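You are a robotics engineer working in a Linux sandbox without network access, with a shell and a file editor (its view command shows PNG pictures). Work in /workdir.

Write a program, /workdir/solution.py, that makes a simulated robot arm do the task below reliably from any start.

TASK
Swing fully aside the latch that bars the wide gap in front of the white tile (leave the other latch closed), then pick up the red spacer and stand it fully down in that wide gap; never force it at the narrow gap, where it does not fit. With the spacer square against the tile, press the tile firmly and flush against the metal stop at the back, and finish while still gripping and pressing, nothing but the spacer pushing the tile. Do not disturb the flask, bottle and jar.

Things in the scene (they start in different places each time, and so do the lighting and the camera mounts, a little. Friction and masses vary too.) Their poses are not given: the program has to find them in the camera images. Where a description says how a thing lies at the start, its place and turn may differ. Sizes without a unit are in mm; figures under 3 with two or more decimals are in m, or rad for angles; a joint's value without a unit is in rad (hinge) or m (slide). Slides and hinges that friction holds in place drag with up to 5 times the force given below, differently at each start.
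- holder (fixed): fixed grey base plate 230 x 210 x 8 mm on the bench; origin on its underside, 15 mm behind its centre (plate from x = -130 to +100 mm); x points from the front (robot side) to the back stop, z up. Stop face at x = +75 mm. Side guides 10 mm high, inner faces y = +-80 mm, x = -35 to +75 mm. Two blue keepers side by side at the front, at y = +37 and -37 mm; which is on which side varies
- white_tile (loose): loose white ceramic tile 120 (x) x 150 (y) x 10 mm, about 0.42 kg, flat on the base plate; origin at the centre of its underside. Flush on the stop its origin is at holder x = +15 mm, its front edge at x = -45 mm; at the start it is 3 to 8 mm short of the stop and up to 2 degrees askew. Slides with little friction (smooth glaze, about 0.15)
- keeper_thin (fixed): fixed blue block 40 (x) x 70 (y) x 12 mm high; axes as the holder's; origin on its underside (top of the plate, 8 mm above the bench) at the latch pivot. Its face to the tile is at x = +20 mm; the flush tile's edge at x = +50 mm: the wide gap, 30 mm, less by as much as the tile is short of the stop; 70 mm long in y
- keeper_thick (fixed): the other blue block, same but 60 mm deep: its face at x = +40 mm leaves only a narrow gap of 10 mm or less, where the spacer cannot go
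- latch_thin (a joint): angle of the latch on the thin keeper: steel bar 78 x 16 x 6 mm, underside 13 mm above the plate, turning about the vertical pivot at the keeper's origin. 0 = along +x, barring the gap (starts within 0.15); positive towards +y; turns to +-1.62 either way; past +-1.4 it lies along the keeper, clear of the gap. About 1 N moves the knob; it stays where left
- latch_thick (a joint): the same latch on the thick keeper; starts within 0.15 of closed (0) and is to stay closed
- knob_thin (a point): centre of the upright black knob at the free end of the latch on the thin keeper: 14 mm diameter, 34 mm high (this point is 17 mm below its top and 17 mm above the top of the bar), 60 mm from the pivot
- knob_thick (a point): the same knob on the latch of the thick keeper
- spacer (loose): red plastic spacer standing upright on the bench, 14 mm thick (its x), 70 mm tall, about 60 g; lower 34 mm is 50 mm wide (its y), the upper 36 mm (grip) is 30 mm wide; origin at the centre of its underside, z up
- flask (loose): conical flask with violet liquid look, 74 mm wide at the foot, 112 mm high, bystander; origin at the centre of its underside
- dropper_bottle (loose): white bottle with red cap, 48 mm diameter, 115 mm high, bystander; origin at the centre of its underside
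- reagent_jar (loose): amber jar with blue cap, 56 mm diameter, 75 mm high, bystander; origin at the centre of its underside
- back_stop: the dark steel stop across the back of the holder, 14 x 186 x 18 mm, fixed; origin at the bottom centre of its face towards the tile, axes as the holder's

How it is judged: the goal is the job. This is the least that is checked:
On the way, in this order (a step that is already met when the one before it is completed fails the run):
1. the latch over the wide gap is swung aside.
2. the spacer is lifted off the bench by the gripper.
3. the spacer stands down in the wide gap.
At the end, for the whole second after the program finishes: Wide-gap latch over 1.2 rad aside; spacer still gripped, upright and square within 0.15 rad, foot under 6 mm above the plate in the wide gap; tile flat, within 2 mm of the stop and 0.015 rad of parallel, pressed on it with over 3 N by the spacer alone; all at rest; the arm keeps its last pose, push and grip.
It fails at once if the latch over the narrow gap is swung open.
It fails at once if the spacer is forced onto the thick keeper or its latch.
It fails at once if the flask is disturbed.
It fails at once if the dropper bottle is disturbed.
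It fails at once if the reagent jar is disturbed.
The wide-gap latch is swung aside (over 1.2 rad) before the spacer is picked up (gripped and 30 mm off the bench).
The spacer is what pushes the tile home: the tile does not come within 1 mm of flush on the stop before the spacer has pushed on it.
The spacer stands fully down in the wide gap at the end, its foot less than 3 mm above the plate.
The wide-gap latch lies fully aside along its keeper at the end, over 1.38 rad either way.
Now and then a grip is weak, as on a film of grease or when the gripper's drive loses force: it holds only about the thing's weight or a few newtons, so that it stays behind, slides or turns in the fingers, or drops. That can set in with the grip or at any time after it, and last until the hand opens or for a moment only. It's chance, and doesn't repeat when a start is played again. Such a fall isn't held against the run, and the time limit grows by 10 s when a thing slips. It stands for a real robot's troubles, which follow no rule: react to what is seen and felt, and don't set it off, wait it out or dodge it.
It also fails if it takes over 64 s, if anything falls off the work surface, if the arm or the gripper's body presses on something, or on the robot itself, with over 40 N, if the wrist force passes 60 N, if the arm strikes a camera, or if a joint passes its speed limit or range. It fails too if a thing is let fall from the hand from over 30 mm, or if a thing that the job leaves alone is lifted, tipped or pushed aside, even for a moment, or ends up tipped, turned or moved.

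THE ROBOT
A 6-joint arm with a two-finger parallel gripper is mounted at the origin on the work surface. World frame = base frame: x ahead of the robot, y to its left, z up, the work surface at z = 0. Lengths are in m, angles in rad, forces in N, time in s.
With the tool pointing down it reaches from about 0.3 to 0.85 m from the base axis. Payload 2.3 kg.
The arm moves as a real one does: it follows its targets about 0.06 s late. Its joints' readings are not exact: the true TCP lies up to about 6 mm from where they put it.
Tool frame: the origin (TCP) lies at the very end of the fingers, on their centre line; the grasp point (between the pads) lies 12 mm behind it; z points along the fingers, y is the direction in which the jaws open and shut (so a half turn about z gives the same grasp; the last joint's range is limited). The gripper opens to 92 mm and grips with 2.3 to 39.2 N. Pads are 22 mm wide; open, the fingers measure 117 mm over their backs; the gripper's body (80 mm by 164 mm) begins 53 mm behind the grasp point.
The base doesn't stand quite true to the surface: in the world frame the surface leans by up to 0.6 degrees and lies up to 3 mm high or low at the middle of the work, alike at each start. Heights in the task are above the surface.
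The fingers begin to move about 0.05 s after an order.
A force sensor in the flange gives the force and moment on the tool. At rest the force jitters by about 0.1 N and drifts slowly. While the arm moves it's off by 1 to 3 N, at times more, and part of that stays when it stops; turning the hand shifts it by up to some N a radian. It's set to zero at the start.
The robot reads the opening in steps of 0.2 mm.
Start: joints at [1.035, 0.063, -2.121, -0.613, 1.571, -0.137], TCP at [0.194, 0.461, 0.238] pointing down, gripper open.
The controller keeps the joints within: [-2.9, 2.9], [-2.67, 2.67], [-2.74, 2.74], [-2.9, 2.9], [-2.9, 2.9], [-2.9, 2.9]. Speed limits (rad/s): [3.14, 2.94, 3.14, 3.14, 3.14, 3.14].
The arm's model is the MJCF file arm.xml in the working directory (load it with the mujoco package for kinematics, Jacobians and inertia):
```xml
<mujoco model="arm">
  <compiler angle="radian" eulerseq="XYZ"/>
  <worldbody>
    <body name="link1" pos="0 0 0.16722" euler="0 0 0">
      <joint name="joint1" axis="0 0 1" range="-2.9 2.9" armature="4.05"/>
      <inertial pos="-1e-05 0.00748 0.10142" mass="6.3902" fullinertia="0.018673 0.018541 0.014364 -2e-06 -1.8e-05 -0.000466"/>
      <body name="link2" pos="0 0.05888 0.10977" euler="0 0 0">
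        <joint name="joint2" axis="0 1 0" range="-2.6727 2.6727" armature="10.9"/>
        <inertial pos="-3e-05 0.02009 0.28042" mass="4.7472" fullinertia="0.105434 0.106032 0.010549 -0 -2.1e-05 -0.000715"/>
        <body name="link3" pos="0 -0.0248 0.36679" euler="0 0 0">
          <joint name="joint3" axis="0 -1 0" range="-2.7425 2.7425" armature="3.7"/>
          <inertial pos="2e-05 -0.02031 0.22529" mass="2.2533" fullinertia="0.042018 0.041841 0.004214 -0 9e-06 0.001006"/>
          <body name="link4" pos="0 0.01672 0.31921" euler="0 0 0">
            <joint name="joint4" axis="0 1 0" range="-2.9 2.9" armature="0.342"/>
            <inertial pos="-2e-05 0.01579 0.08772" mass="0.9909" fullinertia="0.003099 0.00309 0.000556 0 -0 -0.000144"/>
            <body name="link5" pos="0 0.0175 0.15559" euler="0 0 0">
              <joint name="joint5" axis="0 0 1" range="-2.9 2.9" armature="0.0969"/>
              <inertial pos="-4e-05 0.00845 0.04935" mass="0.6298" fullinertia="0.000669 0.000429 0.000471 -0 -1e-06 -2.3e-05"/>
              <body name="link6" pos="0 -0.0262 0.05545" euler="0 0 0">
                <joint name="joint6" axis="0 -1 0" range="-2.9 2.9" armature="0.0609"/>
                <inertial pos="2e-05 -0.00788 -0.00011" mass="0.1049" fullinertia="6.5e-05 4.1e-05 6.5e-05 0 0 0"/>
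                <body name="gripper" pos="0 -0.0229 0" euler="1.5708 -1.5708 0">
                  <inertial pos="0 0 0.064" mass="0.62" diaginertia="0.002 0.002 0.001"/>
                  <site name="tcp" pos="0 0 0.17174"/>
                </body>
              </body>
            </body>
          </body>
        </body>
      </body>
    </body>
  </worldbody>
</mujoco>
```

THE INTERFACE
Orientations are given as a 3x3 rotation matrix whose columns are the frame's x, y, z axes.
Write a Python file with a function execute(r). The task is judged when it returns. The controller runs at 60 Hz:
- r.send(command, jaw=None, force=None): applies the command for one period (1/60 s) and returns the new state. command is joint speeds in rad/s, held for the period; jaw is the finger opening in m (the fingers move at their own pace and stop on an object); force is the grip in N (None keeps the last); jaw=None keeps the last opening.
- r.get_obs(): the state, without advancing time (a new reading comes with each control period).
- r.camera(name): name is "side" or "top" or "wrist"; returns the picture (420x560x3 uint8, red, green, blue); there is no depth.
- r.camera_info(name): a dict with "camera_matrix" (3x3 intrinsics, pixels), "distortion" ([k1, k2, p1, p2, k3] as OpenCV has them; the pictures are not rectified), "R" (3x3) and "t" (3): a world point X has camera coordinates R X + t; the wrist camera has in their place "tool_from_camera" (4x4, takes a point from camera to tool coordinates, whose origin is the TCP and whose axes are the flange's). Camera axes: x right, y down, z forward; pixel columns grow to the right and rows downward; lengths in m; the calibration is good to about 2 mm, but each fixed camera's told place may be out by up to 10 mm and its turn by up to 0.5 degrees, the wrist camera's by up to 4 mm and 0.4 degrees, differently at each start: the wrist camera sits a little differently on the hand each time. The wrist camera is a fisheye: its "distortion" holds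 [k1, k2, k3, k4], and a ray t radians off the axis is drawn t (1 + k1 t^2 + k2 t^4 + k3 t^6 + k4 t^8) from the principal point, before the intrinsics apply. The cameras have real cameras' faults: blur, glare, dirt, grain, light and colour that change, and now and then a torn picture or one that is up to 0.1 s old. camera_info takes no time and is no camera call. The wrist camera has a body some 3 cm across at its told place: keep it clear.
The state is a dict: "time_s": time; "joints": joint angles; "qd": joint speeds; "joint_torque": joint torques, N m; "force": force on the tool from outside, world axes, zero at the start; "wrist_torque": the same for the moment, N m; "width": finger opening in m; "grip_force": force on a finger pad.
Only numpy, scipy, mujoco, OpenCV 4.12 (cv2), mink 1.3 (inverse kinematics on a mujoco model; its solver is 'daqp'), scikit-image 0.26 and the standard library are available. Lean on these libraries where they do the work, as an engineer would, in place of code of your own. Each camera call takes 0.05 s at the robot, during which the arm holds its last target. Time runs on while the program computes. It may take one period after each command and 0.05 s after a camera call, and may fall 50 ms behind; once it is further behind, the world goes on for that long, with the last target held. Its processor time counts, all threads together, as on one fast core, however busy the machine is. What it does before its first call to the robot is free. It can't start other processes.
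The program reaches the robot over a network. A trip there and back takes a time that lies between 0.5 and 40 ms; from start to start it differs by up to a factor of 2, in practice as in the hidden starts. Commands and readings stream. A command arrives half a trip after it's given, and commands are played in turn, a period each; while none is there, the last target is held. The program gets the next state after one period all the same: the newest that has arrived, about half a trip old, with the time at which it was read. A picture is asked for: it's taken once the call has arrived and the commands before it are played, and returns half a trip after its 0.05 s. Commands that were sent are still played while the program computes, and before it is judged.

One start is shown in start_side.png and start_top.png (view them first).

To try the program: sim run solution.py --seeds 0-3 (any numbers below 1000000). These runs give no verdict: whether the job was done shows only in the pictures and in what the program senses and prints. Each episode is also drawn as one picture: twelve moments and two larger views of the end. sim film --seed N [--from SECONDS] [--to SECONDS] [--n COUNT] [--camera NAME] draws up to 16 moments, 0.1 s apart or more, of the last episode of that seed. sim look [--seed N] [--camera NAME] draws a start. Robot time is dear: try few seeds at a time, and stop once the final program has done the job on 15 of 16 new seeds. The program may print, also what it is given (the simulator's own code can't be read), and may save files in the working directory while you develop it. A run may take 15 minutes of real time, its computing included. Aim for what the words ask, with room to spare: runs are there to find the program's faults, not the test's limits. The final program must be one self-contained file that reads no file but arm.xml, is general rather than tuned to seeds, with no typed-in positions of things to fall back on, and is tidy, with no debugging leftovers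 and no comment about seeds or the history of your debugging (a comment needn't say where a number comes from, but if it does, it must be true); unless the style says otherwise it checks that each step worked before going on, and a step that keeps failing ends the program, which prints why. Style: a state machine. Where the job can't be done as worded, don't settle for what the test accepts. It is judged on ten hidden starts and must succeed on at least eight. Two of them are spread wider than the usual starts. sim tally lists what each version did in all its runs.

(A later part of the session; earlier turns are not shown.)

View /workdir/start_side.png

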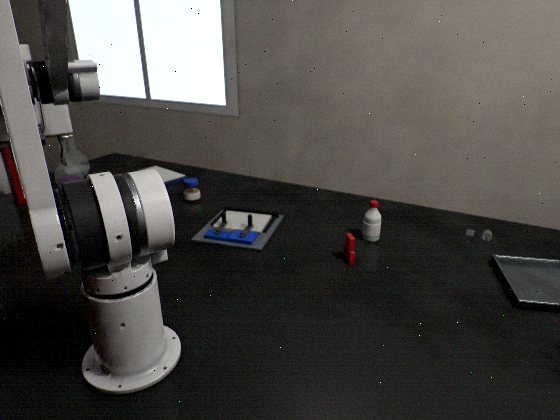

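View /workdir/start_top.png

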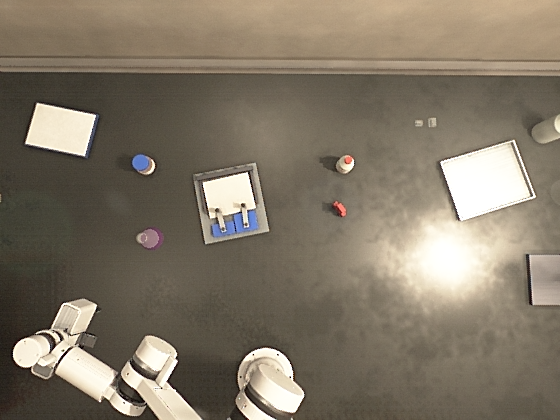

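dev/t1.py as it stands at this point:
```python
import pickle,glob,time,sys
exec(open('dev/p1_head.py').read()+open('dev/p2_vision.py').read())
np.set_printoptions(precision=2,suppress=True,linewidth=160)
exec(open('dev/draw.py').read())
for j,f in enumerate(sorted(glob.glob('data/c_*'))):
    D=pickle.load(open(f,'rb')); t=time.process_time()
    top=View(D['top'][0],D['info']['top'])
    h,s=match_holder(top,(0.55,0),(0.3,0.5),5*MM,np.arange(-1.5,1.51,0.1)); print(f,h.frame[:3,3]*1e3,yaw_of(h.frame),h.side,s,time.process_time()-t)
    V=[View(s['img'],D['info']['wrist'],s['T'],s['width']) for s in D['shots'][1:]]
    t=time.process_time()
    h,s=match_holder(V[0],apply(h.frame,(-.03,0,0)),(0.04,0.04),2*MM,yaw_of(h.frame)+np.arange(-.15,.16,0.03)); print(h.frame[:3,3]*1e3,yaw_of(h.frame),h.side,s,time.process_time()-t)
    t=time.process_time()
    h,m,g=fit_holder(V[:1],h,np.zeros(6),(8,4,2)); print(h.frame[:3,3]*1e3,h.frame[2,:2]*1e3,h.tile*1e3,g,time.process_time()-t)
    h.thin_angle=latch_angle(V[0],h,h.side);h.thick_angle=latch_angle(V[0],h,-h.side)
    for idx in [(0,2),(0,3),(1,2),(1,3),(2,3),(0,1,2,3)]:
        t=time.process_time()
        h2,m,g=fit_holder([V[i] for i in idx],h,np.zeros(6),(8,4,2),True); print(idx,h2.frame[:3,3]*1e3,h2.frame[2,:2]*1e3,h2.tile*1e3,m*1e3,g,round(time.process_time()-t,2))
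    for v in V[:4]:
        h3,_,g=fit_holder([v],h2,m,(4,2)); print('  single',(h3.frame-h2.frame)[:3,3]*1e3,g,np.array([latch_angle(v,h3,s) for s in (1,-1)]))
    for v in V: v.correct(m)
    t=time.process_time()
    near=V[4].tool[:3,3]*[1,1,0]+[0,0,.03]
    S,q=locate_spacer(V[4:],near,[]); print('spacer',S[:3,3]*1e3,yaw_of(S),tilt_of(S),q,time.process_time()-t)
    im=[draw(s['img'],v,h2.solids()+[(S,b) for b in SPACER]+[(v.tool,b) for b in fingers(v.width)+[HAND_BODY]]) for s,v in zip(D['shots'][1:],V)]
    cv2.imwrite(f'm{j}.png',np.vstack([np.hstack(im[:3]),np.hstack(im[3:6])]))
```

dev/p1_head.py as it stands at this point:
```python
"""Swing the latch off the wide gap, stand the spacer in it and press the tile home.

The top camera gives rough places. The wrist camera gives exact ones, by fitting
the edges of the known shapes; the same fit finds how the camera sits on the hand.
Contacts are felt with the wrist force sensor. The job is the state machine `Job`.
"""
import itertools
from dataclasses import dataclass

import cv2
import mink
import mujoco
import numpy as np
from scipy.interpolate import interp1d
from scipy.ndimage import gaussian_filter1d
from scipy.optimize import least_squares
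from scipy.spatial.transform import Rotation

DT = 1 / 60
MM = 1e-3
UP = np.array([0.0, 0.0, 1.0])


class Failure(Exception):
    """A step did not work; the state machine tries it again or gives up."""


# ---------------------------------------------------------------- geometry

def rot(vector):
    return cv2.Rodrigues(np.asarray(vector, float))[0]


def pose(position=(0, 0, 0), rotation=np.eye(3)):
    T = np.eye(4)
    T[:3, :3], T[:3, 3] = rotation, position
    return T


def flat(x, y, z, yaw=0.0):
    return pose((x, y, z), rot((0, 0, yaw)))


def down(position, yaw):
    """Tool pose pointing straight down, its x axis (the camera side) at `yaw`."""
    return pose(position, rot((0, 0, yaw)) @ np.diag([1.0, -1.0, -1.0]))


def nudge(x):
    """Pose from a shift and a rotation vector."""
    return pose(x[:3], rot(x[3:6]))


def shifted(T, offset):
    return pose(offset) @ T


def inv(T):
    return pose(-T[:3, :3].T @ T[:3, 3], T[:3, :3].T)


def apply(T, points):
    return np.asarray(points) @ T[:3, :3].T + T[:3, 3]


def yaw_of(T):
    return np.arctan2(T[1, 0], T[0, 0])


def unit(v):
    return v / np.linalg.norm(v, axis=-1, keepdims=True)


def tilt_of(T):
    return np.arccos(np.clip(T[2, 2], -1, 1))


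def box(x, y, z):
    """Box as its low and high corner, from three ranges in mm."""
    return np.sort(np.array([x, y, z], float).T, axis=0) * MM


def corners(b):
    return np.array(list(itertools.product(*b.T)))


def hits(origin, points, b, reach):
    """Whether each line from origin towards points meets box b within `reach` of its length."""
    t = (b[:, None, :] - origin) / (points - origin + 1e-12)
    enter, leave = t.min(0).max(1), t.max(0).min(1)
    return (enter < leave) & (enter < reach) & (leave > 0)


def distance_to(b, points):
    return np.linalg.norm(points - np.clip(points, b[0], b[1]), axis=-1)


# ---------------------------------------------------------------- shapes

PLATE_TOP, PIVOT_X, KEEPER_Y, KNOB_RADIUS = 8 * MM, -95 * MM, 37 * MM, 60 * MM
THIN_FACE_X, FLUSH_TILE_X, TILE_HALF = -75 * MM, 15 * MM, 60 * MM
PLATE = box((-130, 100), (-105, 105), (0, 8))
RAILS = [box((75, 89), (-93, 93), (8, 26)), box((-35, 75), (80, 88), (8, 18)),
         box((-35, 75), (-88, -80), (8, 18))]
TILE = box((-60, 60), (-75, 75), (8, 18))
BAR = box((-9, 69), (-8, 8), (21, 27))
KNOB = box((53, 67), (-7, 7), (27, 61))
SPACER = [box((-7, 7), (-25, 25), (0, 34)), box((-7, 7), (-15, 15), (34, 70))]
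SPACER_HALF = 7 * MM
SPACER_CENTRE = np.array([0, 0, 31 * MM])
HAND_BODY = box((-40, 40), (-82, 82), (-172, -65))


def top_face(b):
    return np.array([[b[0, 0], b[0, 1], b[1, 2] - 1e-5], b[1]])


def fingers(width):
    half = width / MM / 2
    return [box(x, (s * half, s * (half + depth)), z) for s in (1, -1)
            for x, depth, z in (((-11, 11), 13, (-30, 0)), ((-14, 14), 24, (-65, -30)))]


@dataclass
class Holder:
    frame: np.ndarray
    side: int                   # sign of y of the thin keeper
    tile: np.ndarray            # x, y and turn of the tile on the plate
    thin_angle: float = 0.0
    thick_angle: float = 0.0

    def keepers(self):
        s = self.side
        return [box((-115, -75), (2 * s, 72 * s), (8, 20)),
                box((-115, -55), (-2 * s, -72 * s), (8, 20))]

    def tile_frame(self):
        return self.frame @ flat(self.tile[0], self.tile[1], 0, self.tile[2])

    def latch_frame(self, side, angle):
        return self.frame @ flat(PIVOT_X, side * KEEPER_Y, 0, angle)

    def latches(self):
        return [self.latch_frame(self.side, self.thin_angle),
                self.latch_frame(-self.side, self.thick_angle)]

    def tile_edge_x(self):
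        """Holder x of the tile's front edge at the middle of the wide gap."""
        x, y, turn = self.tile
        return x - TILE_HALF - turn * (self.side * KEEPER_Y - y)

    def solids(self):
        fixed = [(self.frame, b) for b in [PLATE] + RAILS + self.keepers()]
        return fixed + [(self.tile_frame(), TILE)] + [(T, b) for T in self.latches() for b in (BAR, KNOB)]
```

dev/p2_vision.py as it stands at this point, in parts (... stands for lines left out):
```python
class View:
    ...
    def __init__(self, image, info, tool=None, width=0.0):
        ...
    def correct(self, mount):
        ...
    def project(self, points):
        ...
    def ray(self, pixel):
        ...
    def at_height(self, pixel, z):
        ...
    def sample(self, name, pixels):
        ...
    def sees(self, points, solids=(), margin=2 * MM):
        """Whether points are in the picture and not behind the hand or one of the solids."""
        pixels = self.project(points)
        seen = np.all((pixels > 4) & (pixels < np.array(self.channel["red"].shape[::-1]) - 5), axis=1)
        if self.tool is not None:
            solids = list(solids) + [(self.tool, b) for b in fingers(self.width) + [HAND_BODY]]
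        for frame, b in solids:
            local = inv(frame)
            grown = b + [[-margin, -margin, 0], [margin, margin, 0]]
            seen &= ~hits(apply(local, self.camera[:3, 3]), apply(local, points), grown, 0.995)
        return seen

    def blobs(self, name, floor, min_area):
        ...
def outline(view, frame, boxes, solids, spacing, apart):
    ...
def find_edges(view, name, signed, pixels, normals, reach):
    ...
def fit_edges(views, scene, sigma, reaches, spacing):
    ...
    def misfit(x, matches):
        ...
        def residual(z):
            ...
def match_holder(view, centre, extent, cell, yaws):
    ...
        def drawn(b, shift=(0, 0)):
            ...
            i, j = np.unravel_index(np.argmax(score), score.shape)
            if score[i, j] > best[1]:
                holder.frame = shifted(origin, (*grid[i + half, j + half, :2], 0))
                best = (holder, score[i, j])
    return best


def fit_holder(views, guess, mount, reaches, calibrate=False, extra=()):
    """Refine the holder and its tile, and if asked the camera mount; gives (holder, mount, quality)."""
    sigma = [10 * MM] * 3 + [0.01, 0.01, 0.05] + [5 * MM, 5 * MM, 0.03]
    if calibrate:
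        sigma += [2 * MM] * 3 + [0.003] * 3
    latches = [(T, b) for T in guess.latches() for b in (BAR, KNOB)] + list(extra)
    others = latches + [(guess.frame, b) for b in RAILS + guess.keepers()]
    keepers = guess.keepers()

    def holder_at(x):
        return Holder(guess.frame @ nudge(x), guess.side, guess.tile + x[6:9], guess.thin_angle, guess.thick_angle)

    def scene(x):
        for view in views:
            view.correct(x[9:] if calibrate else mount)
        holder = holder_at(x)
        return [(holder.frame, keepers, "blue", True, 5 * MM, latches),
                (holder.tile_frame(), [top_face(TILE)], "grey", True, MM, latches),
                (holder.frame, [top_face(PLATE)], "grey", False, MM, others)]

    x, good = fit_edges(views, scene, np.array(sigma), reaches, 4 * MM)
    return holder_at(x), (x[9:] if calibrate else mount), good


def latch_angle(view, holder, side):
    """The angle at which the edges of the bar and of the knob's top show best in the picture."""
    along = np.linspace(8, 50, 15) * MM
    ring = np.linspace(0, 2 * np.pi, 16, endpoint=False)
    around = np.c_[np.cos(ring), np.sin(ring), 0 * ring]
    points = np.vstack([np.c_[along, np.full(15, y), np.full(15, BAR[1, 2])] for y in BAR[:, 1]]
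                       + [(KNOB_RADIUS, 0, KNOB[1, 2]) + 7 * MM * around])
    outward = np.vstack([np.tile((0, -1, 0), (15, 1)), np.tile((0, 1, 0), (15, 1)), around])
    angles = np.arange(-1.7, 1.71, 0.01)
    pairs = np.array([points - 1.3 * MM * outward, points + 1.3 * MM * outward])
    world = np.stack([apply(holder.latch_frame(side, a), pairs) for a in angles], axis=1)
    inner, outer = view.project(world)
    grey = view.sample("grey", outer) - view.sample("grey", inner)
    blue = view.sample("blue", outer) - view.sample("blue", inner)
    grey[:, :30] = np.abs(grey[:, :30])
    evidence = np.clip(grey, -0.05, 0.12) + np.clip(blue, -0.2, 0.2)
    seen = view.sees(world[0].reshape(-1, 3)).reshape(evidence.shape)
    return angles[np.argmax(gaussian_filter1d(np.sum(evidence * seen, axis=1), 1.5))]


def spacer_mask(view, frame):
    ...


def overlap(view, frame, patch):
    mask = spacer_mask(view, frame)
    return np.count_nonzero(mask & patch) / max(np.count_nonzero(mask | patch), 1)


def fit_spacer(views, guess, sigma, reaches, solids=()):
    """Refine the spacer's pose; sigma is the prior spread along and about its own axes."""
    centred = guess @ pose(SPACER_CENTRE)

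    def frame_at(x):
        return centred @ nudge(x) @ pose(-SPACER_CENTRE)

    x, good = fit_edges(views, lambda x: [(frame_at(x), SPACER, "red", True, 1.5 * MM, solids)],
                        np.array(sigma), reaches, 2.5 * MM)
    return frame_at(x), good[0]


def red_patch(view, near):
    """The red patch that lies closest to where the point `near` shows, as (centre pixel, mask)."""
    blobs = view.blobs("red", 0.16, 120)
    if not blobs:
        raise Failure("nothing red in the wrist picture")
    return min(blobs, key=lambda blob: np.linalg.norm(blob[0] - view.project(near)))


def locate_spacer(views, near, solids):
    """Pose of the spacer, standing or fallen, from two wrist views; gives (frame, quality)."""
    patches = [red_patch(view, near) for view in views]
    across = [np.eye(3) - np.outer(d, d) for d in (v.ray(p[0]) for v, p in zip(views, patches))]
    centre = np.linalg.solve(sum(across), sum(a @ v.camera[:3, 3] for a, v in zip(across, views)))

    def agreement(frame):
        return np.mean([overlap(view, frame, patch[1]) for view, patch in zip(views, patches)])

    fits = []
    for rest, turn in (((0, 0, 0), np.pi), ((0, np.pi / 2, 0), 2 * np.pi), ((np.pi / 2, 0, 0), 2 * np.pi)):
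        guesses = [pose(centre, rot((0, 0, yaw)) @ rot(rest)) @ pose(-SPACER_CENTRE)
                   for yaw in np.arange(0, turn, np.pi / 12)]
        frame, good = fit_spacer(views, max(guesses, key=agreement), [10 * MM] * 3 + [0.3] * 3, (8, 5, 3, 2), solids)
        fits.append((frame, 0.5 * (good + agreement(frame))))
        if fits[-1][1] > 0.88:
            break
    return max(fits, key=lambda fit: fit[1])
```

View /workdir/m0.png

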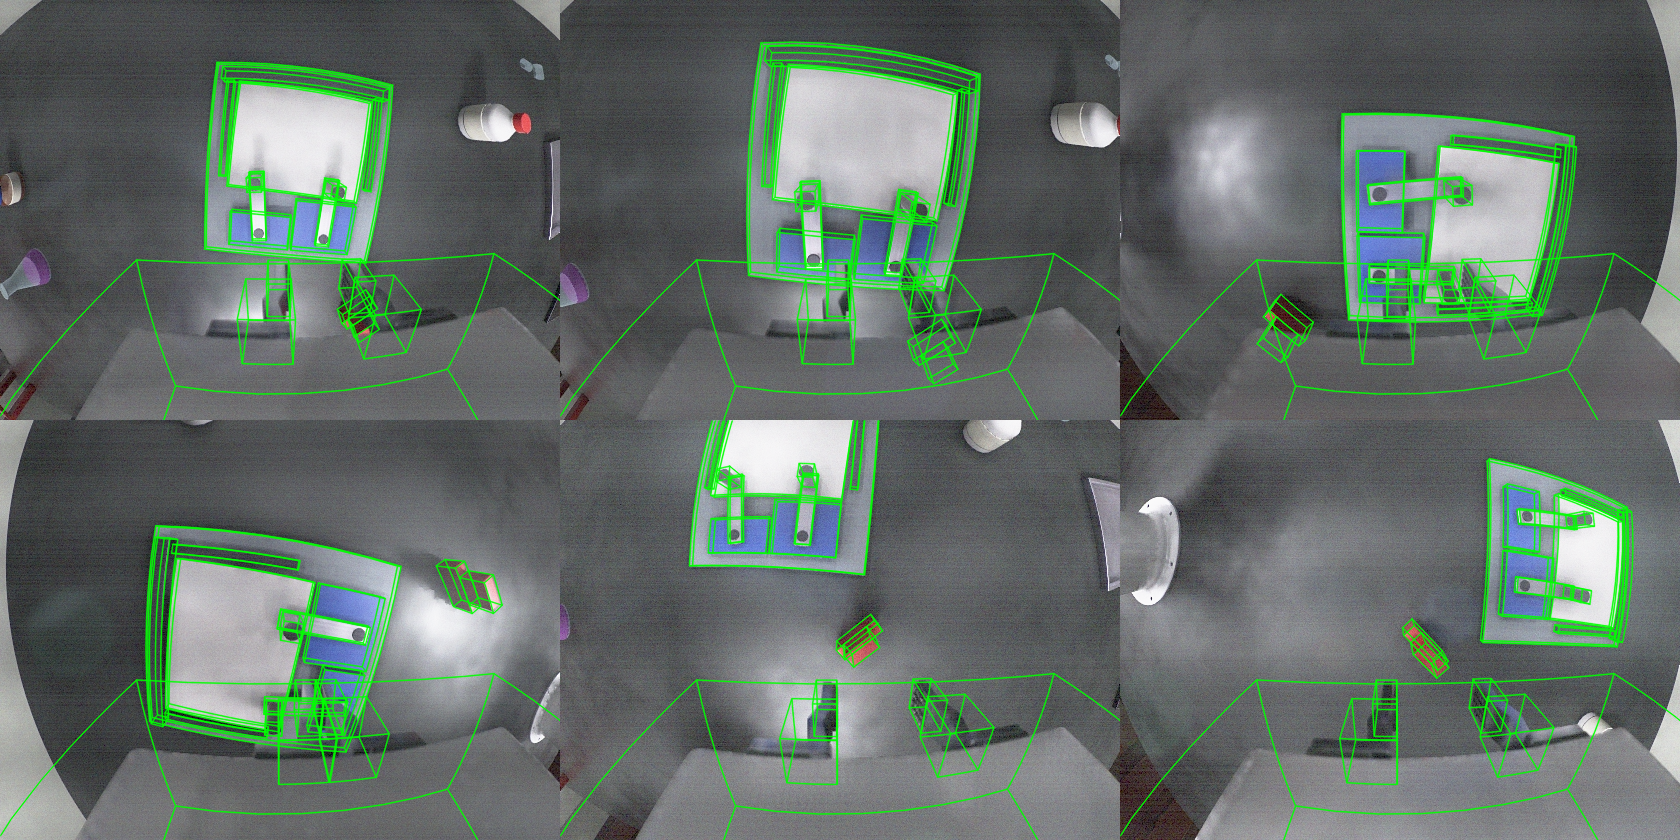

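```bash
cd /workdir; python - <<'E'
import re
p=open('dev/p1_head.py').read()
p=p.replace("HAND_BODY = box((-40, 40), (-82, 82), (-172, -65))\n","""HAND_BODY = box((-40, 40), (-82, 82), (-172, -65))
HAND_SHADOW = box((-16, 16), (-82, 82), (-172, -65))    # hides as much as the rounded body does
# Bystanders as stacks of (radius, height) in mm.
FLASK = [(37, 15), (33, 40), (25, 65), (18, 90), (18, 112)]
BOTTLE = [(24, 15), (24, 40), (24, 65), (24, 85), (15, 100), (15, 115)]
JAR = [(28, 15), (28, 35), (28, 55), (28, 75)]
CAP_HEIGHT = 108 * MM
""")
p=p.replace("from scipy.interpolate import interp1d","from scipy.interpolate import CubicSpline")
p=p.replace('''once and for all''','')
p=p.replace('''

# ---------------------------------------------------------------- geometry''','''

class Slip(Failure):
    """The spacer is no longer held firmly where it was gripped."""


# ---------------------------------------------------------------- geometry''')
p+='''
def surface_points(frame, b):
    """Points about 8 mm apart over the top of a box and, if it is tall, down its sides."""
    axes = [np.linspace(lo, hi, int((hi - lo) / (8 * MM)) + 2) for lo, hi in b.T]
    if b[1, 2] - b[0, 2] < 15 * MM:
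        axes[2] = b[1:, 2]
    return apply(frame, np.stack(np.meshgrid(*axes), axis=-1).reshape(-1, 3))


def bystander_points(place, stack):
    """Points round a bystander standing at `place`, widened for the doubt about that place."""
    turn = np.linspace(0, 2 * np.pi, 14, endpoint=False)
    ring = np.c_[np.cos(turn), np.sin(turn), 0 * turn]
    return place + MM * np.vstack([k * (radius + 6) * ring + height * UP for radius, height in stack for k in (0.5, 1)])

'''
open('dev/p1_head.py','w').write(p)
p=open('dev/p2_vision.py').read()
p=p.replace("fingers(self.width) + [HAND_BODY]","fingers(self.width) + [HAND_SHADOW]")
a=p.index("def red_patch"); b=p.index("    across = [")
p=p[:a]+'''def red_patch(view, near, caps):
    """The red patch, bottle caps aside, closest to where `near` shows, as (centre pixel, mask)."""
    def off(blob, point):
        return np.linalg.norm(blob[0] - view.project(point))

    blobs = [blob for blob in view.blobs("red", 0.16, 150)
             if all(off(blob, cap) > min(25, off(blob, near)) for cap in caps)]
    if not blobs:
        raise Failure("no spacer in the wrist picture")
    return min(blobs, key=lambda blob: off(blob, near))


def locate_spacer(views, near, caps, solids):
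    """Pose of the spacer, standing or fallen, from two wrist views; gives (frame, quality)."""
    patches = [red_patch(view, near, caps) for view in views]
'''+p[b:]
p+='''
def brightness_around(view, patch):
    """How much brighter the rim of a patch is than its wider surroundings."""
    near, far = (cv2.dilate(patch.astype(np.uint8), np.ones((n, n))) > 0 for n in (11, 31))
    grey = view.channel["grey"]
    return np.percentile(grey[near & ~patch], 85) - np.median(grey[far & ~near])

'''
open('dev/p2_vision.py','w').write(p)
E
cat > dev/p3_arm.py <<'E'

# ---------------------------------------------------------------- motion

def to_vector(T):
    """Tool pose as place, lean and yaw; the yaw is unwrapped so that the last joint stays in range."""
    axis = np.cross(-UP, T[:3, 2])
    lean = axis / np.sinc(np.arccos(np.clip(-T[2, 2], -1, 1)) / np.pi)
    bearing = np.arctan2(T[1, 3], T[0, 3])
    yaw = (yaw_of(rot(-lean) @ T[:3, :3]) - bearing + np.pi) % (2 * np.pi) - np.pi + bearing
    return np.r_[T[:3, 3], lean[:2], yaw]


def from_vector(v):
    return pose(v[:3], rot((v[3], v[4], 0)) @ down(v[:3], v[5])[:3, :3])


@dataclass
class Path:
    tools: list
    joints: np.ndarray

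    def travel(self):
        return np.abs(np.diff(self.joints, axis=0)).max(axis=1).sum()


class Arm:
    """Streams joint speeds along planned paths and keeps track of the joint targets."""

    JOINT_SPEED = 2.2

    def __init__(self, robot):
        self.robot = robot
        self.config = mink.Configuration(mujoco.MjModel.from_xml_path("arm.xml"))
        self.task = mink.FrameTask("tcp", "site", position_cost=1.0, orientation_cost=0.3)
        self.joint_limit = self.config.model.jnt_range[:, 1] - 0.06
        self.state = robot.get_obs()
        self.target = np.array(self.state["joints"])
        self.force = np.array(self.state["force"])

    def forward(self, joints):
        self.config.update(joints)
        return self.config.get_transform_frame_to_world("tcp", "site").as_matrix()

    def inverse(self, tool, seed):
        self.config.update(seed)
        self.task.set_target(mink.SE3.from_matrix(tool))
        for _ in range(8):
            step = mink.solve_ik(self.config, [self.task], 1.0, "daqp", damping=1e-7, limits=[])
            self.config.integrate_inplace(step, 1.0)
            if np.abs(step).max() < 2e-3:
                return self.config.q.copy() if np.all(np.abs(self.config.q) < self.joint_limit) else None
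        return None

    def wrist_line(self, joints):
        """Points along the outer forearm and the wrist."""
        self.config.update(joints)
        elbow, pitch, _, roll = (self.config.data.body(f"link{i}").xpos for i in (3, 4, 5, 6))
        return np.vstack([np.linspace((elbow + pitch) / 2, pitch, 4), np.linspace(pitch, roll, 6)[1:]])

    def aim(self):
        return self.forward(self.target)

    def measured(self):
        return self.forward(self.state["joints"])

    def step(self, joints=None, **grip):
        speed = np.zeros(6) if joints is None else np.clip((joints - self.target) / DT, -2.6, 2.6)
        self.state = self.robot.send(speed, **grip)
        self.target = self.target + speed * DT
        self.force += 0.5 * (self.state["force"] - self.force)

    def wait(self, seconds):
        """Hold still; gives the mean force over the later half of the time."""
        forces = []
        for _ in range(max(2, round(seconds / DT))):
            self.step()
            forces.append(self.state["force"])
        return np.mean(forces[len(forces) // 2:], axis=0)

    def set_jaw(self, opening, force):
        """Move the fingers and wait until they have stopped."""
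        widths = []
        while len(widths) < 12 or (np.ptp(widths[-6:]) > 0.3 * MM and len(widths) < 90):
            self.step(jaw=opening, force=force)
            widths.append(self.state["width"])

    def plan(self, waypoints, after=None):
        """Path along straight lines through tool poses, or None if the arm cannot follow it."""
        joints = [self.target if after is None else after.joints[-1]]
        tools = [self.forward(joints[0])]
        for goal in waypoints:
            a, b = to_vector(tools[-1]), to_vector(goal)
            count = int(max(np.linalg.norm((b - a)[:3]) / (12 * MM), np.linalg.norm((b - a)[3:]) / 0.12)) + 1
            for v in np.linspace(a, b, count + 1)[1:]:
                tools.append(from_vector(v))
                joints.append(self.inverse(tools[-1], joints[-1]))
                if joints[-1] is None or np.abs(joints[-1] - joints[-2]).max() > 0.5:
                    return None
        return Path(tools, np.array(joints))

    def follow(self, path, speed=0.45, force_limit=18.0, watch=None):
        """Run a path with a smooth start and stop. `watch` may raise; the arm then brakes first."""
        if path is None:
            raise Failure("the arm cannot reach the pose")
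        lengths = np.linalg.norm(np.diff([T[:3, 3] for T in path.tools], axis=0), axis=1)
        times = np.maximum(lengths / speed, np.abs(np.diff(path.joints, axis=0)).max(axis=1) / self.JOINT_SPEED)
        knots = np.r_[0, np.cumsum(times + 1e-5)]
        curve = PchipInterpolator(knots / knots[-1], path.joints)
        duration = max(1.6 * knots[-1], 0.2 + 2.2 * np.sqrt(lengths.sum()))
        rest, phase, rate, alarm = self.force.copy(), 0.0, 1.0, None
        while phase < 1 and rate > 0:
            phase = min(1.0, phase + rate * DT / duration)
            self.step(curve(0.5 - 0.5 * np.cos(np.pi * phase)))
            if np.linalg.norm(self.force - rest) > force_limit:
                self.back_off(curve, 0.5 - 0.5 * np.cos(np.pi * phase), lengths.sum())
                raise Failure("the hand met something on its way")
            if alarm:
                rate -= DT / 0.2
            elif watch:
                try:
                    watch()
                except Failure as failure:
                    alarm = failure
        if alarm:
            raise alarm

    def back_off(self, curve, progress, length):
        for s in np.linspace(progress, max(0.0, progress - 12 * MM / max(length, 12 * MM)), 10):
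            self.step(curve(s))

    def move(self, *waypoints, **options):
        self.follow(self.plan(waypoints), **options)

    def slide(self, offset):
        """Shift the target by a small offset within one period."""
        joints = self.inverse(shifted(self.aim(), offset), self.target)
        if joints is None:
            raise Failure("the arm cannot reach the pose")
        self.step(joints)

    def feel(self, direction, distance, speed, threshold, rest, watch=None):
        """Creep in a direction until the force against it passes the threshold; gives whether it did."""
        for _ in range(int(distance / (speed * DT))):
            self.slide(direction * speed * DT)
            if (rest - self.force) @ direction > threshold:
                return True
            if watch:
                watch()
        return False

    def unload(self, direction, rest):
        """Back away from a contact felt in a direction until it just carries no more load."""
        for _ in range(60):
            if (rest - self.force) @ direction < 1.5:
                break
            self.slide(-direction * 4 * MM * DT)

E
sed -i 's/import CubicSpline/import PchipInterpolator/' dev/p1_head.py
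cat > dev/p4_job.py <<'E'

# ---------------------------------------------------------------- the job

LOOK_HEIGHT = 165 * MM      # fingertips clear of the tallest bystander
CARRY_HEIGHT = 42 * MM      # of the spacer's foot: clear of the latch bars
LATCH_ASIDE = 1.58          # just short of the latch's end stop
GRIP_FORCE, PRESS_FORCE = 39.0, 9.0
HALF_TURN = flat(0, 0, 0, np.pi)
FLIP = down((0, 0, 0), 0.0)


class Job:
    """Each state is a method that returns the next state, or raises Failure."""

    MAX_FAILURES = 4

    def __init__(self, robot):
        self.robot, self.arm = robot, Arm(robot)
        self.wrist = robot.camera_info("wrist")
        self.camera_body = np.array(self.wrist["tool_from_camera"])[:3, 3] + [[-18 * MM], [18 * MM]]
        self.mount = np.zeros(6)        # correction to the wrist camera's told place
        self.holder = None
        self.holder_views = []
        self.top = None                 # first picture from the top camera
        self.red_patches = []           # in it: the presumed spacer first
        self.caps, self.bystanders = [], np.empty((0, 3))
        self.spacer = None              # last known pose
        self.free_place = None          # where the spacer first stood
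        self.grip = None                # pose of the held spacer in the tool frame
        self.lifted = False

    def run(self):
        recovery = {self.survey: self.survey, self.measure_holder: self.survey,
                    self.swing_latch: self.check_latch, self.check_latch: self.check_latch,
                    self.find_spacer: self.find_spacer}
        state, failures = self.survey, {}
        while state:
            print(f"{self.arm.state['time_s']:5.1f} s  {state.__name__}")
            try:
                state = state()
            except Failure as failure:
                print(f"         {state.__name__} failed: {failure}")
                failures[state] = failures.get(state, 0) + 1
                if failures[state] >= self.MAX_FAILURES or self.arm.state["time_s"] > 74:
                    print(f"Giving up: {state.__name__} keeps failing ({failure}).")
                    return
                state = self.swing_latch if isinstance(failure, LatchShort) else recovery.get(state, self.let_go)
        print("Done: the spacer presses the tile flush against the stop.")

    # -- sensing and checks

    def look(self):
        self.arm.wait(0.3)
        image = self.robot.camera("wrist")
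        return View(image, self.wrist, self.arm.measured(), self.arm.state["width"]).correct(self.mount)

    def at_holder(self, x, y, z, yaw):
        return self.holder.frame @ down((x, y, z), yaw)

    def bench_height(self):
        return self.free_place[2] if self.free_place is not None else self.holder.frame[2, 3]

    def clearance(self, path, width, held=None, first=0, bench=True):
        """Least distance along a path from hand, wrist and held spacer to everything else."""
        cloud = np.vstack([self.bystanders] + [surface_points(*solid) for solid in self.holder.solids()])
        hand = [HAND_BODY, self.camera_body]
        least = np.inf
        for tool, joints in list(zip(path.tools, path.joints))[first:]:
            parts = [(tool, b) for b in hand + fingers(width)]
            if held is not None:
                parts += [(tool @ held, b) for b in SPACER]
            near = cloud[np.linalg.norm(cloud - tool[:3, 3], axis=1) < 0.22]
            for frame, b in parts:
                least = min(least, distance_to(b, apply(inv(frame), near)).min(initial=np.inf))
            line = self.arm.wrist_line(joints)
            lowest = min(apply(tool, [corners(b) for b in hand])[..., 2].min(), line[:, 2].min() - 55 * MM)
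            least = min(least, cdist(line, cloud).min() - 55 * MM, lowest - self.bench_height())
        return least

    def choose(self, options, wanted, needed=0.0):
        """The first (clearance, ...) option with the wanted clearance, or else the clearest."""
        best = None
        for option in options:
            if option[0] >= wanted:
                return option[1:]
            if option[0] > (best[0] if best else needed):
                best = option
        if best is None:
            raise Failure("no clear way for the hand")
        return best[1:]

    def watch_held(self):
        if self.arm.state["width"] < 2 * SPACER_HALF - 3 * MM:
            raise Slip("the spacer has left the fingers")

    def watch_grip(self):
        self.watch_held()
        if self.arm.state["grip_force"] < 0.4 * GRIP_FORCE or self.arm.state["width"] > 2 * SPACER_HALF + 2.5 * MM:
            raise Slip("the grip has gone weak")

    def seen_grip(self, view):
        """Pose of the held spacer in the tool frame, as the picture shows it."""
        sigma = [2 * MM, 4 * MM, 4 * MM, 0.15, 0.01, 0.01]
        frame, good = fit_spacer([view], view.tool @ self.grip, sigma, (9, 5, 3, 2))
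        if good < 0.55:
            raise Slip("the spacer is not where it was gripped")
        return inv(view.tool) @ frame

    def check_grip(self, view):
        self.watch_grip()
        change = inv(self.grip) @ self.seen_grip(view)
        if np.linalg.norm(apply(change, SPACER_CENTRE) - SPACER_CENTRE) > 4 * MM or tilt_of(change) > 0.07:
            raise Slip("the spacer has moved in the fingers")

    def in_gap(self, frame):
        local = inv(self.holder.frame) @ frame
        x, y, z = local[:3, 3]
        return (THIN_FACE_X < x < FLUSH_TILE_X - TILE_HALF and abs(y - self.holder.side * KEEPER_Y) < 10 * MM
                and abs(z - PLATE_TOP) < 5 * MM and tilt_of(local) < 0.1 and abs(local[1, 0]) < 0.1)

    def place_bystanders(self):
        """Find flask, jar and bottle in the top picture; every red patch but the spacer counts as a bottle."""
        def places(patches, height):
            found = [self.top.at_height(centre, height) * [1, 1, 0] + self.holder.frame[2, 3] * UP
                     for centre, _ in patches]
            return [p for p in found if np.linalg.norm(p) < 1.0 and distance_to(PLATE, apply(inv(self.holder.frame), p)) > 15 * MM]

        bottles = places(self.red_patches[1:], CAP_HEIGHT)
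        self.caps = [p + CAP_HEIGHT * UP for p in bottles]
        things = ([(p, BOTTLE) for p in bottles]
                  + [(p, JAR) for p in places(self.top.blobs("blue", 0.18, 90), 70 * MM)]
                  + [(p, FLASK) for p in places(self.top.blobs("violet", 0.1, 90), 20 * MM)])
        self.bystanders = np.vstack([np.empty((0, 3))] + [bystander_points(*thing) for thing in things])

    def rise(self):
        """Lift the hand straight up to where it passes over everything."""
        tool = self.arm.aim()
        if tool[2, 3] < LOOK_HEIGHT - 30 * MM:
            self.arm.move(shifted(tool, (LOOK_HEIGHT - 20 * MM - tool[2, 3]) * UP))

    # -- states

    def survey(self):
        """Find the holder and the red things roughly, with the top camera."""
        if self.holder is not None:
            self.rise()
            self.arm.move(down((0.25, 0.4, 0.24), 1.0))
        self.arm.step(jaw=36 * MM, force=10.0)
        image = np.median([self.robot.camera("top") for _ in range(3)], axis=0).astype(np.uint8)
        self.top = View(image, self.robot.camera_info("top"))
        holder, score = match_holder(self.top, (0.55, 0.0), (0.3, 0.55), 5 * MM, np.arange(-1.6, 1.61, 0.08))
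        if score < 0.55:
            raise Failure("the holder does not show in the top picture")
        patches = [p for p in self.top.blobs("red", 0.2, 20)
                   if 0.25 < np.linalg.norm(self.top.at_height(p[0], 35 * MM)) < 0.88]
        if not patches:
            raise Failure("the spacer does not show in the top picture")
        self.holder = holder
        self.red_patches = sorted(patches, key=lambda p: brightness_around(self.top, p[1]))
        return self.measure_holder

    def measure_holder(self):
        """Fit the holder and the camera mount to two wrist views taken a quarter turn apart."""
        rough = self.holder.frame
        self.arm.move(self.at_holder(-0.03, -0.04, LOOK_HEIGHT, np.pi / 2))
        first = self.look()
        holder, score = match_holder(first, apply(rough, (-0.03, 0, 0)), (0.04, 0.04), 2 * MM,
                                     yaw_of(rough) + np.arange(-0.15, 0.16, 0.03))
        if score < 0.6:
            raise Failure("the holder does not show in the wrist picture")
        self.holder, _, _ = fit_holder([first], holder, self.mount, (9, 5, 3))
        self.arm.move(self.at_holder(-0.085, holder.side * 0.02, 0.11, 0.0))
        self.holder_views = [first, self.look()]
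        self.holder, self.mount, good = fit_holder(self.holder_views, self.holder, self.mount, (10, 6, 3, 2), True)
        if good.min() < 0.5:
            raise Failure(f"the holder fits the pictures badly ({good.round(2)})")
        self.read_latches(self.holder_views[1], 0.4)
        keepers = (PIVOT_X, 0, 0)
        self.top.camera = shifted(self.top.told, (apply(self.holder.frame, keepers) - apply(rough, keepers)) * [1, 1, 0])
        self.place_bystanders()
        return self.swing_latch

    def read_latches(self, view, thin_range):
        self.holder.thin_angle = latch_angle(view, self.holder, self.holder.side, thin_range)
        self.holder.thick_angle = latch_angle(view, self.holder, -self.holder.side, 0.4)

    def swing_latch(self):
        """Take the knob loosely between the fingers and lead it outwards, away from the other latch."""
        holder, arm = self.holder, self.arm
        angles = np.linspace(holder.thin_angle, holder.side * LATCH_ASIDE, 20)

        def at_knob(angle, z):
            return holder.latch_frame(holder.side, angle) @ down((KNOB_RADIUS, 0, z), 0.0)

        def body_clearance(z):
            return min(distance_to(HAND_BODY, apply(inv(at_knob(a, z)), self.bystanders)).min(initial=1.0) for a in angles)

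        z, = self.choose(((body_clearance(z), z) for z in MM * np.array([41, 47, 52])), 8 * MM, -np.inf)
        arm.step(jaw=36 * MM, force=10.0)
        arm.move(at_knob(angles[0], 80 * MM))
        try:
            arm.move(at_knob(angles[0], z), force_limit=10.0)
            arm.set_jaw(17 * MM, 10.0)
            arm.move(*[at_knob(a, z) for a in angles[1:]], speed=0.1)
            arm.wait(0.1)
        finally:
            arm.set_jaw(30 * MM, 10.0)
            arm.move(shifted(arm.aim(), (85 * MM - z) * UP))
        return self.check_latch

    def check_latch(self):
        side = self.holder.side
        self.arm.move(self.at_holder(-0.07, -side * 0.03, LOOK_HEIGHT - 25 * MM, side * np.pi / 2))
        view = self.look()
        self.read_latches(view, 1.7)
        self.holder, self.mount, _ = fit_holder(self.holder_views + [view], self.holder, self.mount, (8, 4, 2), True)
        if side * self.holder.thin_angle < 1.46:
            raise LatchShort(f"the latch stands at {self.holder.thin_angle:.2f} rad")
        return self.find_spacer

    def find_spacer(self):
        """Look at the spacer from two places and work out how it stands or lies."""
        arm = self.arm
        arm.step(jaw=44 * MM, force=GRIP_FORCE)
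        self.rise()
        if self.spacer is None:
            near = self.top.at_height(self.red_patches[0][0], 35 * MM)
        else:
            near = apply(self.spacer, SPACER_CENTRE)
        bearing = np.arctan2(near[1], near[0])
        yaw = np.clip(to_vector(arm.aim())[5], bearing - 1.5, bearing + 1.5)
        try:
            views = []
            for x, y, z in ((-0.04, 0.07, LOOK_HEIGHT), (-0.02, -0.02, LOOK_HEIGHT - 25 * MM)):
                arm.move(flat(near[0], near[1], 0, yaw) @ down((x, y, z), 0.0))
                views.append(self.look())
                near = views[-1].at_height(red_patch(views[-1], near, self.caps)[0], min(near[2], 35 * MM))
            frame, quality = locate_spacer(views, near, self.caps, self.holder.solids())
            if quality < 0.68 or apply(frame, SPACER_CENTRE)[2] > 75 * MM:
                raise Failure(f"the red thing in view does not fit the spacer ({quality:.2f})")
        except Failure:
            if self.spacer is None:
                self.red_patches.append(self.red_patches.pop(0))
                self.place_bystanders()
            raise
        self.spacer = frame
        if self.free_place is None:
            self.free_place = frame[:3, 3].copy()
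        return self.grip_spacer if tilt_of(frame) < 0.6 else self.stand_up

    def grip_spacer(self):
        """Grip the spacer from above by its broad faces, so that the pads square it and take the push."""
        arm, opening = self.arm, 36 * MM
        if tilt_of(self.spacer) < 0.06:
            self.spacer = flat(*self.spacer[:3, 3], yaw_of(self.spacer))

        def options():
            for height in MM * np.array([40, 46, 52]):
                paths = []
                for turn in (np.eye(4), HALF_TURN):
                    hover = arm.plan([self.spacer @ turn @ down((0, 0, z), 0.0) for z in (0.125, 0.09)])
                    dive = hover and arm.plan([self.spacer @ turn @ down((0, 0, height), 0.0)], hover)
                    if dive:
                        paths.append((hover, dive, turn))
                for hover, dive, turn in sorted(paths, key=lambda p: p[0].travel()):
                    yield self.clearance(dive, opening), hover, turn, height

        hover, turn, height = self.choose(options(), 7 * MM, -np.inf)
        arm.step(jaw=opening)
        arm.follow(hover)
        frame, good = fit_spacer([self.look()], self.spacer @ turn, [3 * MM, 3 * MM, 0.7 * MM, 0.01, 0.01, 0.05],
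                                 (7, 4, 2), self.holder.solids())
        if good < 0.55:
            raise Failure("the spacer is not where it was seen")
        self.spacer = frame
        grasp = down((0, 0, height), np.pi / 2)
        arm.move(frame @ down((0, 0, 80 * MM), np.pi / 2), frame @ grasp, speed=0.15, force_limit=10.0)
        arm.set_jaw(0.0, GRIP_FORCE)
        self.grip = inv(grasp)
        self.watch_grip()
        self.grip = self.seen_grip(self.look())
        return self.insert if self.lifted and self.in_gap(frame) else self.lift

    def lift(self):
        tool = self.arm.aim()
        foot = (tool @ self.grip)[:3, 3]
        height = max(self.bench_height() + CARRY_HEIGHT, foot[2] + 30 * MM)
        self.arm.move(shifted(tool, (height - foot[2]) * UP), speed=0.15, watch=self.watch_grip)
        self.check_grip(self.look())
        self.lifted = True
        return self.carry

    def over_gap(self, z, turn):
        """Pose of the spacer square in the middle of the wide gap, its foot at holder height z."""
        x = (THIN_FACE_X + self.holder.tile_edge_x()) / 2
        return self.holder.frame @ flat(x, self.holder.side * KEEPER_Y, z) @ turn

    def carry(self):
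        """Bring the spacer over the gap: low and from the front if that way is clear, else over the top."""
        arm, holder = self.arm, self.holder
        held, release = arm.aim() @ self.grip, inv(self.grip)
        start = apply(inv(holder.frame), held[:3, 3])
        front = np.array([-0.165, holder.side * KEEPER_Y, CARRY_HEIGHT])
        corner = np.array([-0.175, np.clip(start[1], -0.16, 0.16), CARRY_HEIGHT])

        def options():
            for places in ([front], [corner, front], *([(*start[:2], z), (*front[:2], z), front] for z in (0.08, 0.14))):
                paths = []
                for turn in (np.eye(4), HALF_TURN):
                    ends = [to_vector(arm.aim()), to_vector(holder.frame @ pose(front) @ turn @ release)]
                    way = np.cumsum(np.linalg.norm(np.diff([start, *places], axis=0)[:, :2], axis=1) + 1e-6)
                    turns = [from_vector(ends[0] + s * (ends[1] - ends[0]))[:3, :3] for s in way / way[-1]]
                    path = arm.plan([pose(apply(holder.frame, p), R @ self.grip[:3, :3]) @ release
                                     for p, R in zip(places, turns)])
                    if path:
                        paths.append((path, turn))
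                for path, turn in sorted(paths, key=lambda p: p[0].travel()):
                    yield self.clearance(path, 2 * SPACER_HALF, self.grip, first=2), path, turn

        path, turn = self.choose(options(), 12 * MM)
        arm.follow(path, speed=0.35, watch=self.watch_grip)
        self.check_grip(self.look())
        arm.move(self.over_gap(CARRY_HEIGHT, turn) @ release, speed=0.2, force_limit=10.0, watch=self.watch_held)
        return self.insert

    def view_gap(self):
        """Picture of holder and held spacer together; brings the holder's pose up to date."""
        view = self.look()
        held = [(view.tool @ self.grip, b) for b in SPACER]
        holder, _, good = fit_holder([view], self.holder, self.mount, (6, 3, 2), extra=held)
        if good.min() < 0.4:
            raise Failure(f"the holder fits the picture badly ({good.round(2)})")
        self.holder = holder
        return view

    def insert(self):
        """Lower the spacer into the middle of the gap until it is felt to stand on the plate."""
        arm = self.arm
        view = self.view_gap()
        self.watch_held()
        self.grip = self.seen_grip(view)
        local = inv(self.holder.frame) @ view.tool @ self.grip
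        turn = np.eye(4) if local[0, 0] > 0 else HALF_TURN
        droop = arm.aim() @ inv(view.tool)
        for z in (25 * MM, PLATE_TOP + 5 * MM):
            if local[2, 3] > z:
                arm.move(droop @ self.over_gap(z, turn) @ inv(self.grip), speed=0.04 if z < 20 * MM else 0.1,
                         force_limit=7.0, watch=self.watch_held)
        rest = arm.wait(0.2)
        if not arm.feel(-UP, 12 * MM, 8 * MM, 3.0, rest, self.watch_held):
            raise Failure("the plate was not felt under the spacer")
        arm.unload(-UP, rest)
        if not self.in_gap(arm.measured() @ self.grip):
            raise Failure("the spacer stopped outside the gap")
        return self.press

    def press(self):
        """Push the tile to the stop and settle on the pressing force."""
        arm, ahead = self.arm, self.holder.frame[:3, 0]
        self.rest = arm.wait(0.2)
        self.watch_grip()
        front = apply(inv(self.holder.frame), (arm.measured() @ self.grip)[:3, 3])[0] + SPACER_HALF
        if not arm.feel(ahead, FLUSH_TILE_X - TILE_HALF - front + 6 * MM, 9 * MM, 0.55 * PRESS_FORCE, self.rest, self.watch_grip):
            raise Failure("the stop was not felt")
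        self.hold_push(0.8)
        return self.check_result

    def hold_push(self, seconds):
        ahead = self.holder.frame[:3, 0]
        for _ in range(round(seconds / DT)):
            error = PRESS_FORCE - (self.rest - self.arm.force) @ ahead
            self.arm.slide(ahead * np.clip(0.5 * error, -3, 3) * MM * DT)
            self.watch_grip()

    def check_result(self):
        """See that tile and spacer are in place, and feel that grip and push still hold."""
        view = self.view_gap()
        short, _, askew = self.holder.tile - (FLUSH_TILE_X, 0, 0)
        spacer = view.tool @ self.seen_grip(view)
        if abs(short) > 1.5 * MM or abs(askew) > 0.012:
            raise Failure(f"the tile is {-short / MM:.1f} mm from the stop and {askew:.3f} rad askew")
        if not self.in_gap(spacer):
            raise Failure("the spacer does not stand square in the gap")
        push = (self.rest - self.arm.wait(0.1)) @ self.holder.frame[:3, 0]
        self.watch_grip()
        if push < 0.7 * PRESS_FORCE:
            raise Failure(f"the push has fallen to {push:.1f} N")
        print(f"         tile {-short / MM:.1f} mm from the stop, {askew:.3f} rad askew, pressed with {push:.1f} N")
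        return None

    def let_go(self):
        """After a slip or a failed step: set down whatever is held, open the hand and look afresh."""
        arm = self.arm
        if self.grip is not None:
            self.spacer = arm.measured() @ self.grip
            if arm.state["width"] > 5 * MM:
                rest = arm.force.copy()
                arm.feel(-UP, self.spacer[2, 3] - self.bench_height() + 3 * MM, 40 * MM, 3.0, rest)
            self.grip = None
        arm.set_jaw(44 * MM, GRIP_FORCE)
        return self.find_spacer

    def stand_up(self):
        raise Failure("todo")


def execute(r):
    Job(r).run()
E
python - <<'E'
p=open('/workdir/dev/p4_job.py').read()
p=p.replace("self.spacer @ turn @ down((0, 0, z), 0.0)","self.spacer @ turn @ down((0, 0, z), np.pi / 2)").replace("self.spacer @ turn @ down((0, 0, height), 0.0)","self.spacer @ turn @ down((0, 0, height), np.pi / 2)")
open('/workdir/dev/p4_job.py','w').write(p)
p=open('/workdir/dev/p1_head.py').read()
p=p.replace("from scipy.spatial.transform import Rotation","from scipy.spatial.distance import cdist").replace('''class Slip(''','''class LatchShort(Failure):
    """The latch was seen not to lie fully aside."""


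class Slip(''')
open('/workdir/dev/p1_head.py','w').write(p)
p=open('/workdir/dev/p2_vision.py').read()
p=p.replace("def latch_angle(view, holder, side):","def latch_angle(view, holder, side, limit):").replace("np.arange(-1.7, 1.71, 0.01)","np.arange(-limit, limit, 0.01)")
open('/workdir/dev/p2_vision.py','w').write(p)
E
cat dev/p1_head.py dev/p2_vision.py dev/p3_arm.py dev/p4_job.py > solution.py
cat > dev/tail.py <<'E'

# ---- development recorder
import pickle as _pk, time as _tm, traceback as _tb
_REC=dict(log=[],shots=[],calls=[])
class _Rec:
    def __init__(s,r): s.r=r
    def __getattr__(s,n): return getattr(s.r,n)
    def send(s,v,**k):
        o=s.r.send(v,**k); _REC['log'].append(dict(o,v=np.array(v))); return o
    def camera(s,n):
        im=s.r.camera(n); _REC['shots'].append(dict(cam=n,img=im,obs=s.r.get_obs())); return im
def _wrap(name,fmt):
    f=globals()[name]
    def g(*a,**k):
        out=f(*a,**k); _REC['calls'].append((name,len(_REC['shots'])-1,out)); 
        if _VERBOSE: print('            .',name,fmt(out))
        return out
    globals()[name]=g
_VERBOSE=True
np.set_printoptions(precision=2,suppress=True,linewidth=200)
_wrap('fit_holder',lambda o:f"{o[0].frame[:3,3]*1e3} s{o[0].side} tile{o[0].tile*1e3} m{o[1]*1e3} {o[2]} lat {o[0].thin_angle:.2f} {o[0].thick_angle:.2f}")
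_wrap('locate_spacer',lambda o:f"{o[0][:3,3]*1e3} yaw {yaw_of(o[0]):.2f} tilt {tilt_of(o[0]):.2f} q {o[1]:.2f}")
_wrap('fit_spacer',lambda o:f"{o[0][:3,3]*1e3} tilt {tilt_of(o[0]):.3f} good {o[1]:.2f}")
_sg=Job.seen_grip
def _sg2(s,v):
    g=_sg(s,v); print('            . grip',g[:3,3]*1e3,g[:2,2]); return g
Job.seen_grip=_sg2
def execute(r):
    j=Job(_Rec(r))
    try: j.run()
    except Exception: print(_tb.format_exc())
    for _ in range(30): j.arm.step()
    _REC.update(info={c:r.camera_info(c) for c in ('top','wrist')},mount=j.mount,by=j.bystanders)
    _REC['calls']=[(n,i,(vars(o[0]),)+o[1:] if n=='fit_holder' else o) for n,i,o in _REC['calls']]
    n='data/r_%d.pkl'%(_tm.time()*10%1e7); _pk.dump(_REC,open(n,'wb')); print(n)
E
cat solution.py dev/tail.py > dev/run.py; sim run dev/run.py --seeds 1
```

```text
seed 1: ran (32.48 s, 0.8 s of it while the program computed)
  peaks (forces smoothed over 0.04 s; joint_speed as a share of its limit): {'wrist_N': 14.39, 'joint_speed': 0.68}
  printed:
      0.0 s  survey
      0.0 s  measure_holder
                . fit_holder [615.97 126.59   3.32] s-1 tile[ 10.67  -0.46 -23.48] m[0. 0. 0. 0. 0. 0.] [0.99 1.   0.95] lat 0.00 0.00
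                . fit_holder [620.19 129.63   3.12] s-1 tile[ 11.    -0.54 -25.78] m[ 4.17 -1.12 -0.34  1.08  2.98  0.42] [0.98 0.99 0.95] lat 0.00 0.00
      4.2 s  swing_latch
      9.0 s  check_latch
                . fit_holder [620.42 129.71   3.73] s-1 tile[ 10.93  -0.57 -24.79] m[ 3.75 -1.07 -0.88  1.08  4.89  0.63] [0.95 0.98 0.96] lat -1.46 0.02
             check_latch failed: the latch stands at -1.46 rad
     10.3 s  swing_latch
     14.2 s  check_latch
                . fit_holder [620.39 129.76   3.72] s-1 tile[ 10.93  -0.63 -25.32] m[ 3.85 -1.07 -0.86  1.12  4.53  0.47] [0.95 0.98 0.98] lat -1.48 0.02
     15.5 s  find_spacer
                . fit_spacer [ 466.37 -342.72    6.07] tilt 0.015 good 0.97
                . locate_spacer [ 466.37 -342.72    6.07] yaw 0.30 tilt 0.02 q 0.94
     18.9 s  grip_spacer
                . fit_spacer [ 465.6  -342.06    5.91] tilt 0.005 good 0.92
                . fit_spacer [ 466.09 -341.92    6.58] tilt 0.028 good 0.93
                . grip [-1.03  0.05 41.  ] [-0.02 -0.  ]
     21.5 s  lift
                . fit_spacer [ 465.32 -341.53   46.15] tilt 0.040 good 1.00
                . grip [-1.15  0.37 43.  ] [-0.04 -0.  ]
     22.5 s  carry
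                . fit_spacer [479.24  37.14  44.29] tilt 0.019 good 0.95
                . grip [-1.41  0.34 43.18] [-0.03 -0.  ]
     25.5 s  insert
                . fit_holder [619.77 128.76   2.59] s-1 tile[ 11.32  -0.43 -24.48] m[ 3.85 -1.07 -0.86  1.12  4.53  0.47] [0.86 0.97 0.95] lat -1.48 0.02
                . fit_spacer [574.93  72.5   45.17] tilt 0.070 good 0.89
                . grip [-0.78  0.76 42.5 ] [-0.08 -0.01]
     28.0 s  press
     30.2 s  check_result
                . fit_holder [620.03 128.67   2.95] s-1 tile[14.59  0.04  5.29] m[ 3.85 -1.07 -0.86  1.12  4.53  0.47] [0.67 1.   0.96] lat -1.48 0.02
                . fit_spacer [584.41  76.42  11.01] tilt 0.024 good 0.66
                . grip [-0.89  0.26 43.34] [-0.05 -0.01]
             tile 0.4 mm from the stop, 0.005 rad askew, pressed with 9.0 N
    Done: the spacer presses the tile flush against the stop.
    data/r_2140616.pkl
seed 1 drawn, picture: /workdir/pics/film_5_1.png
1 run
```

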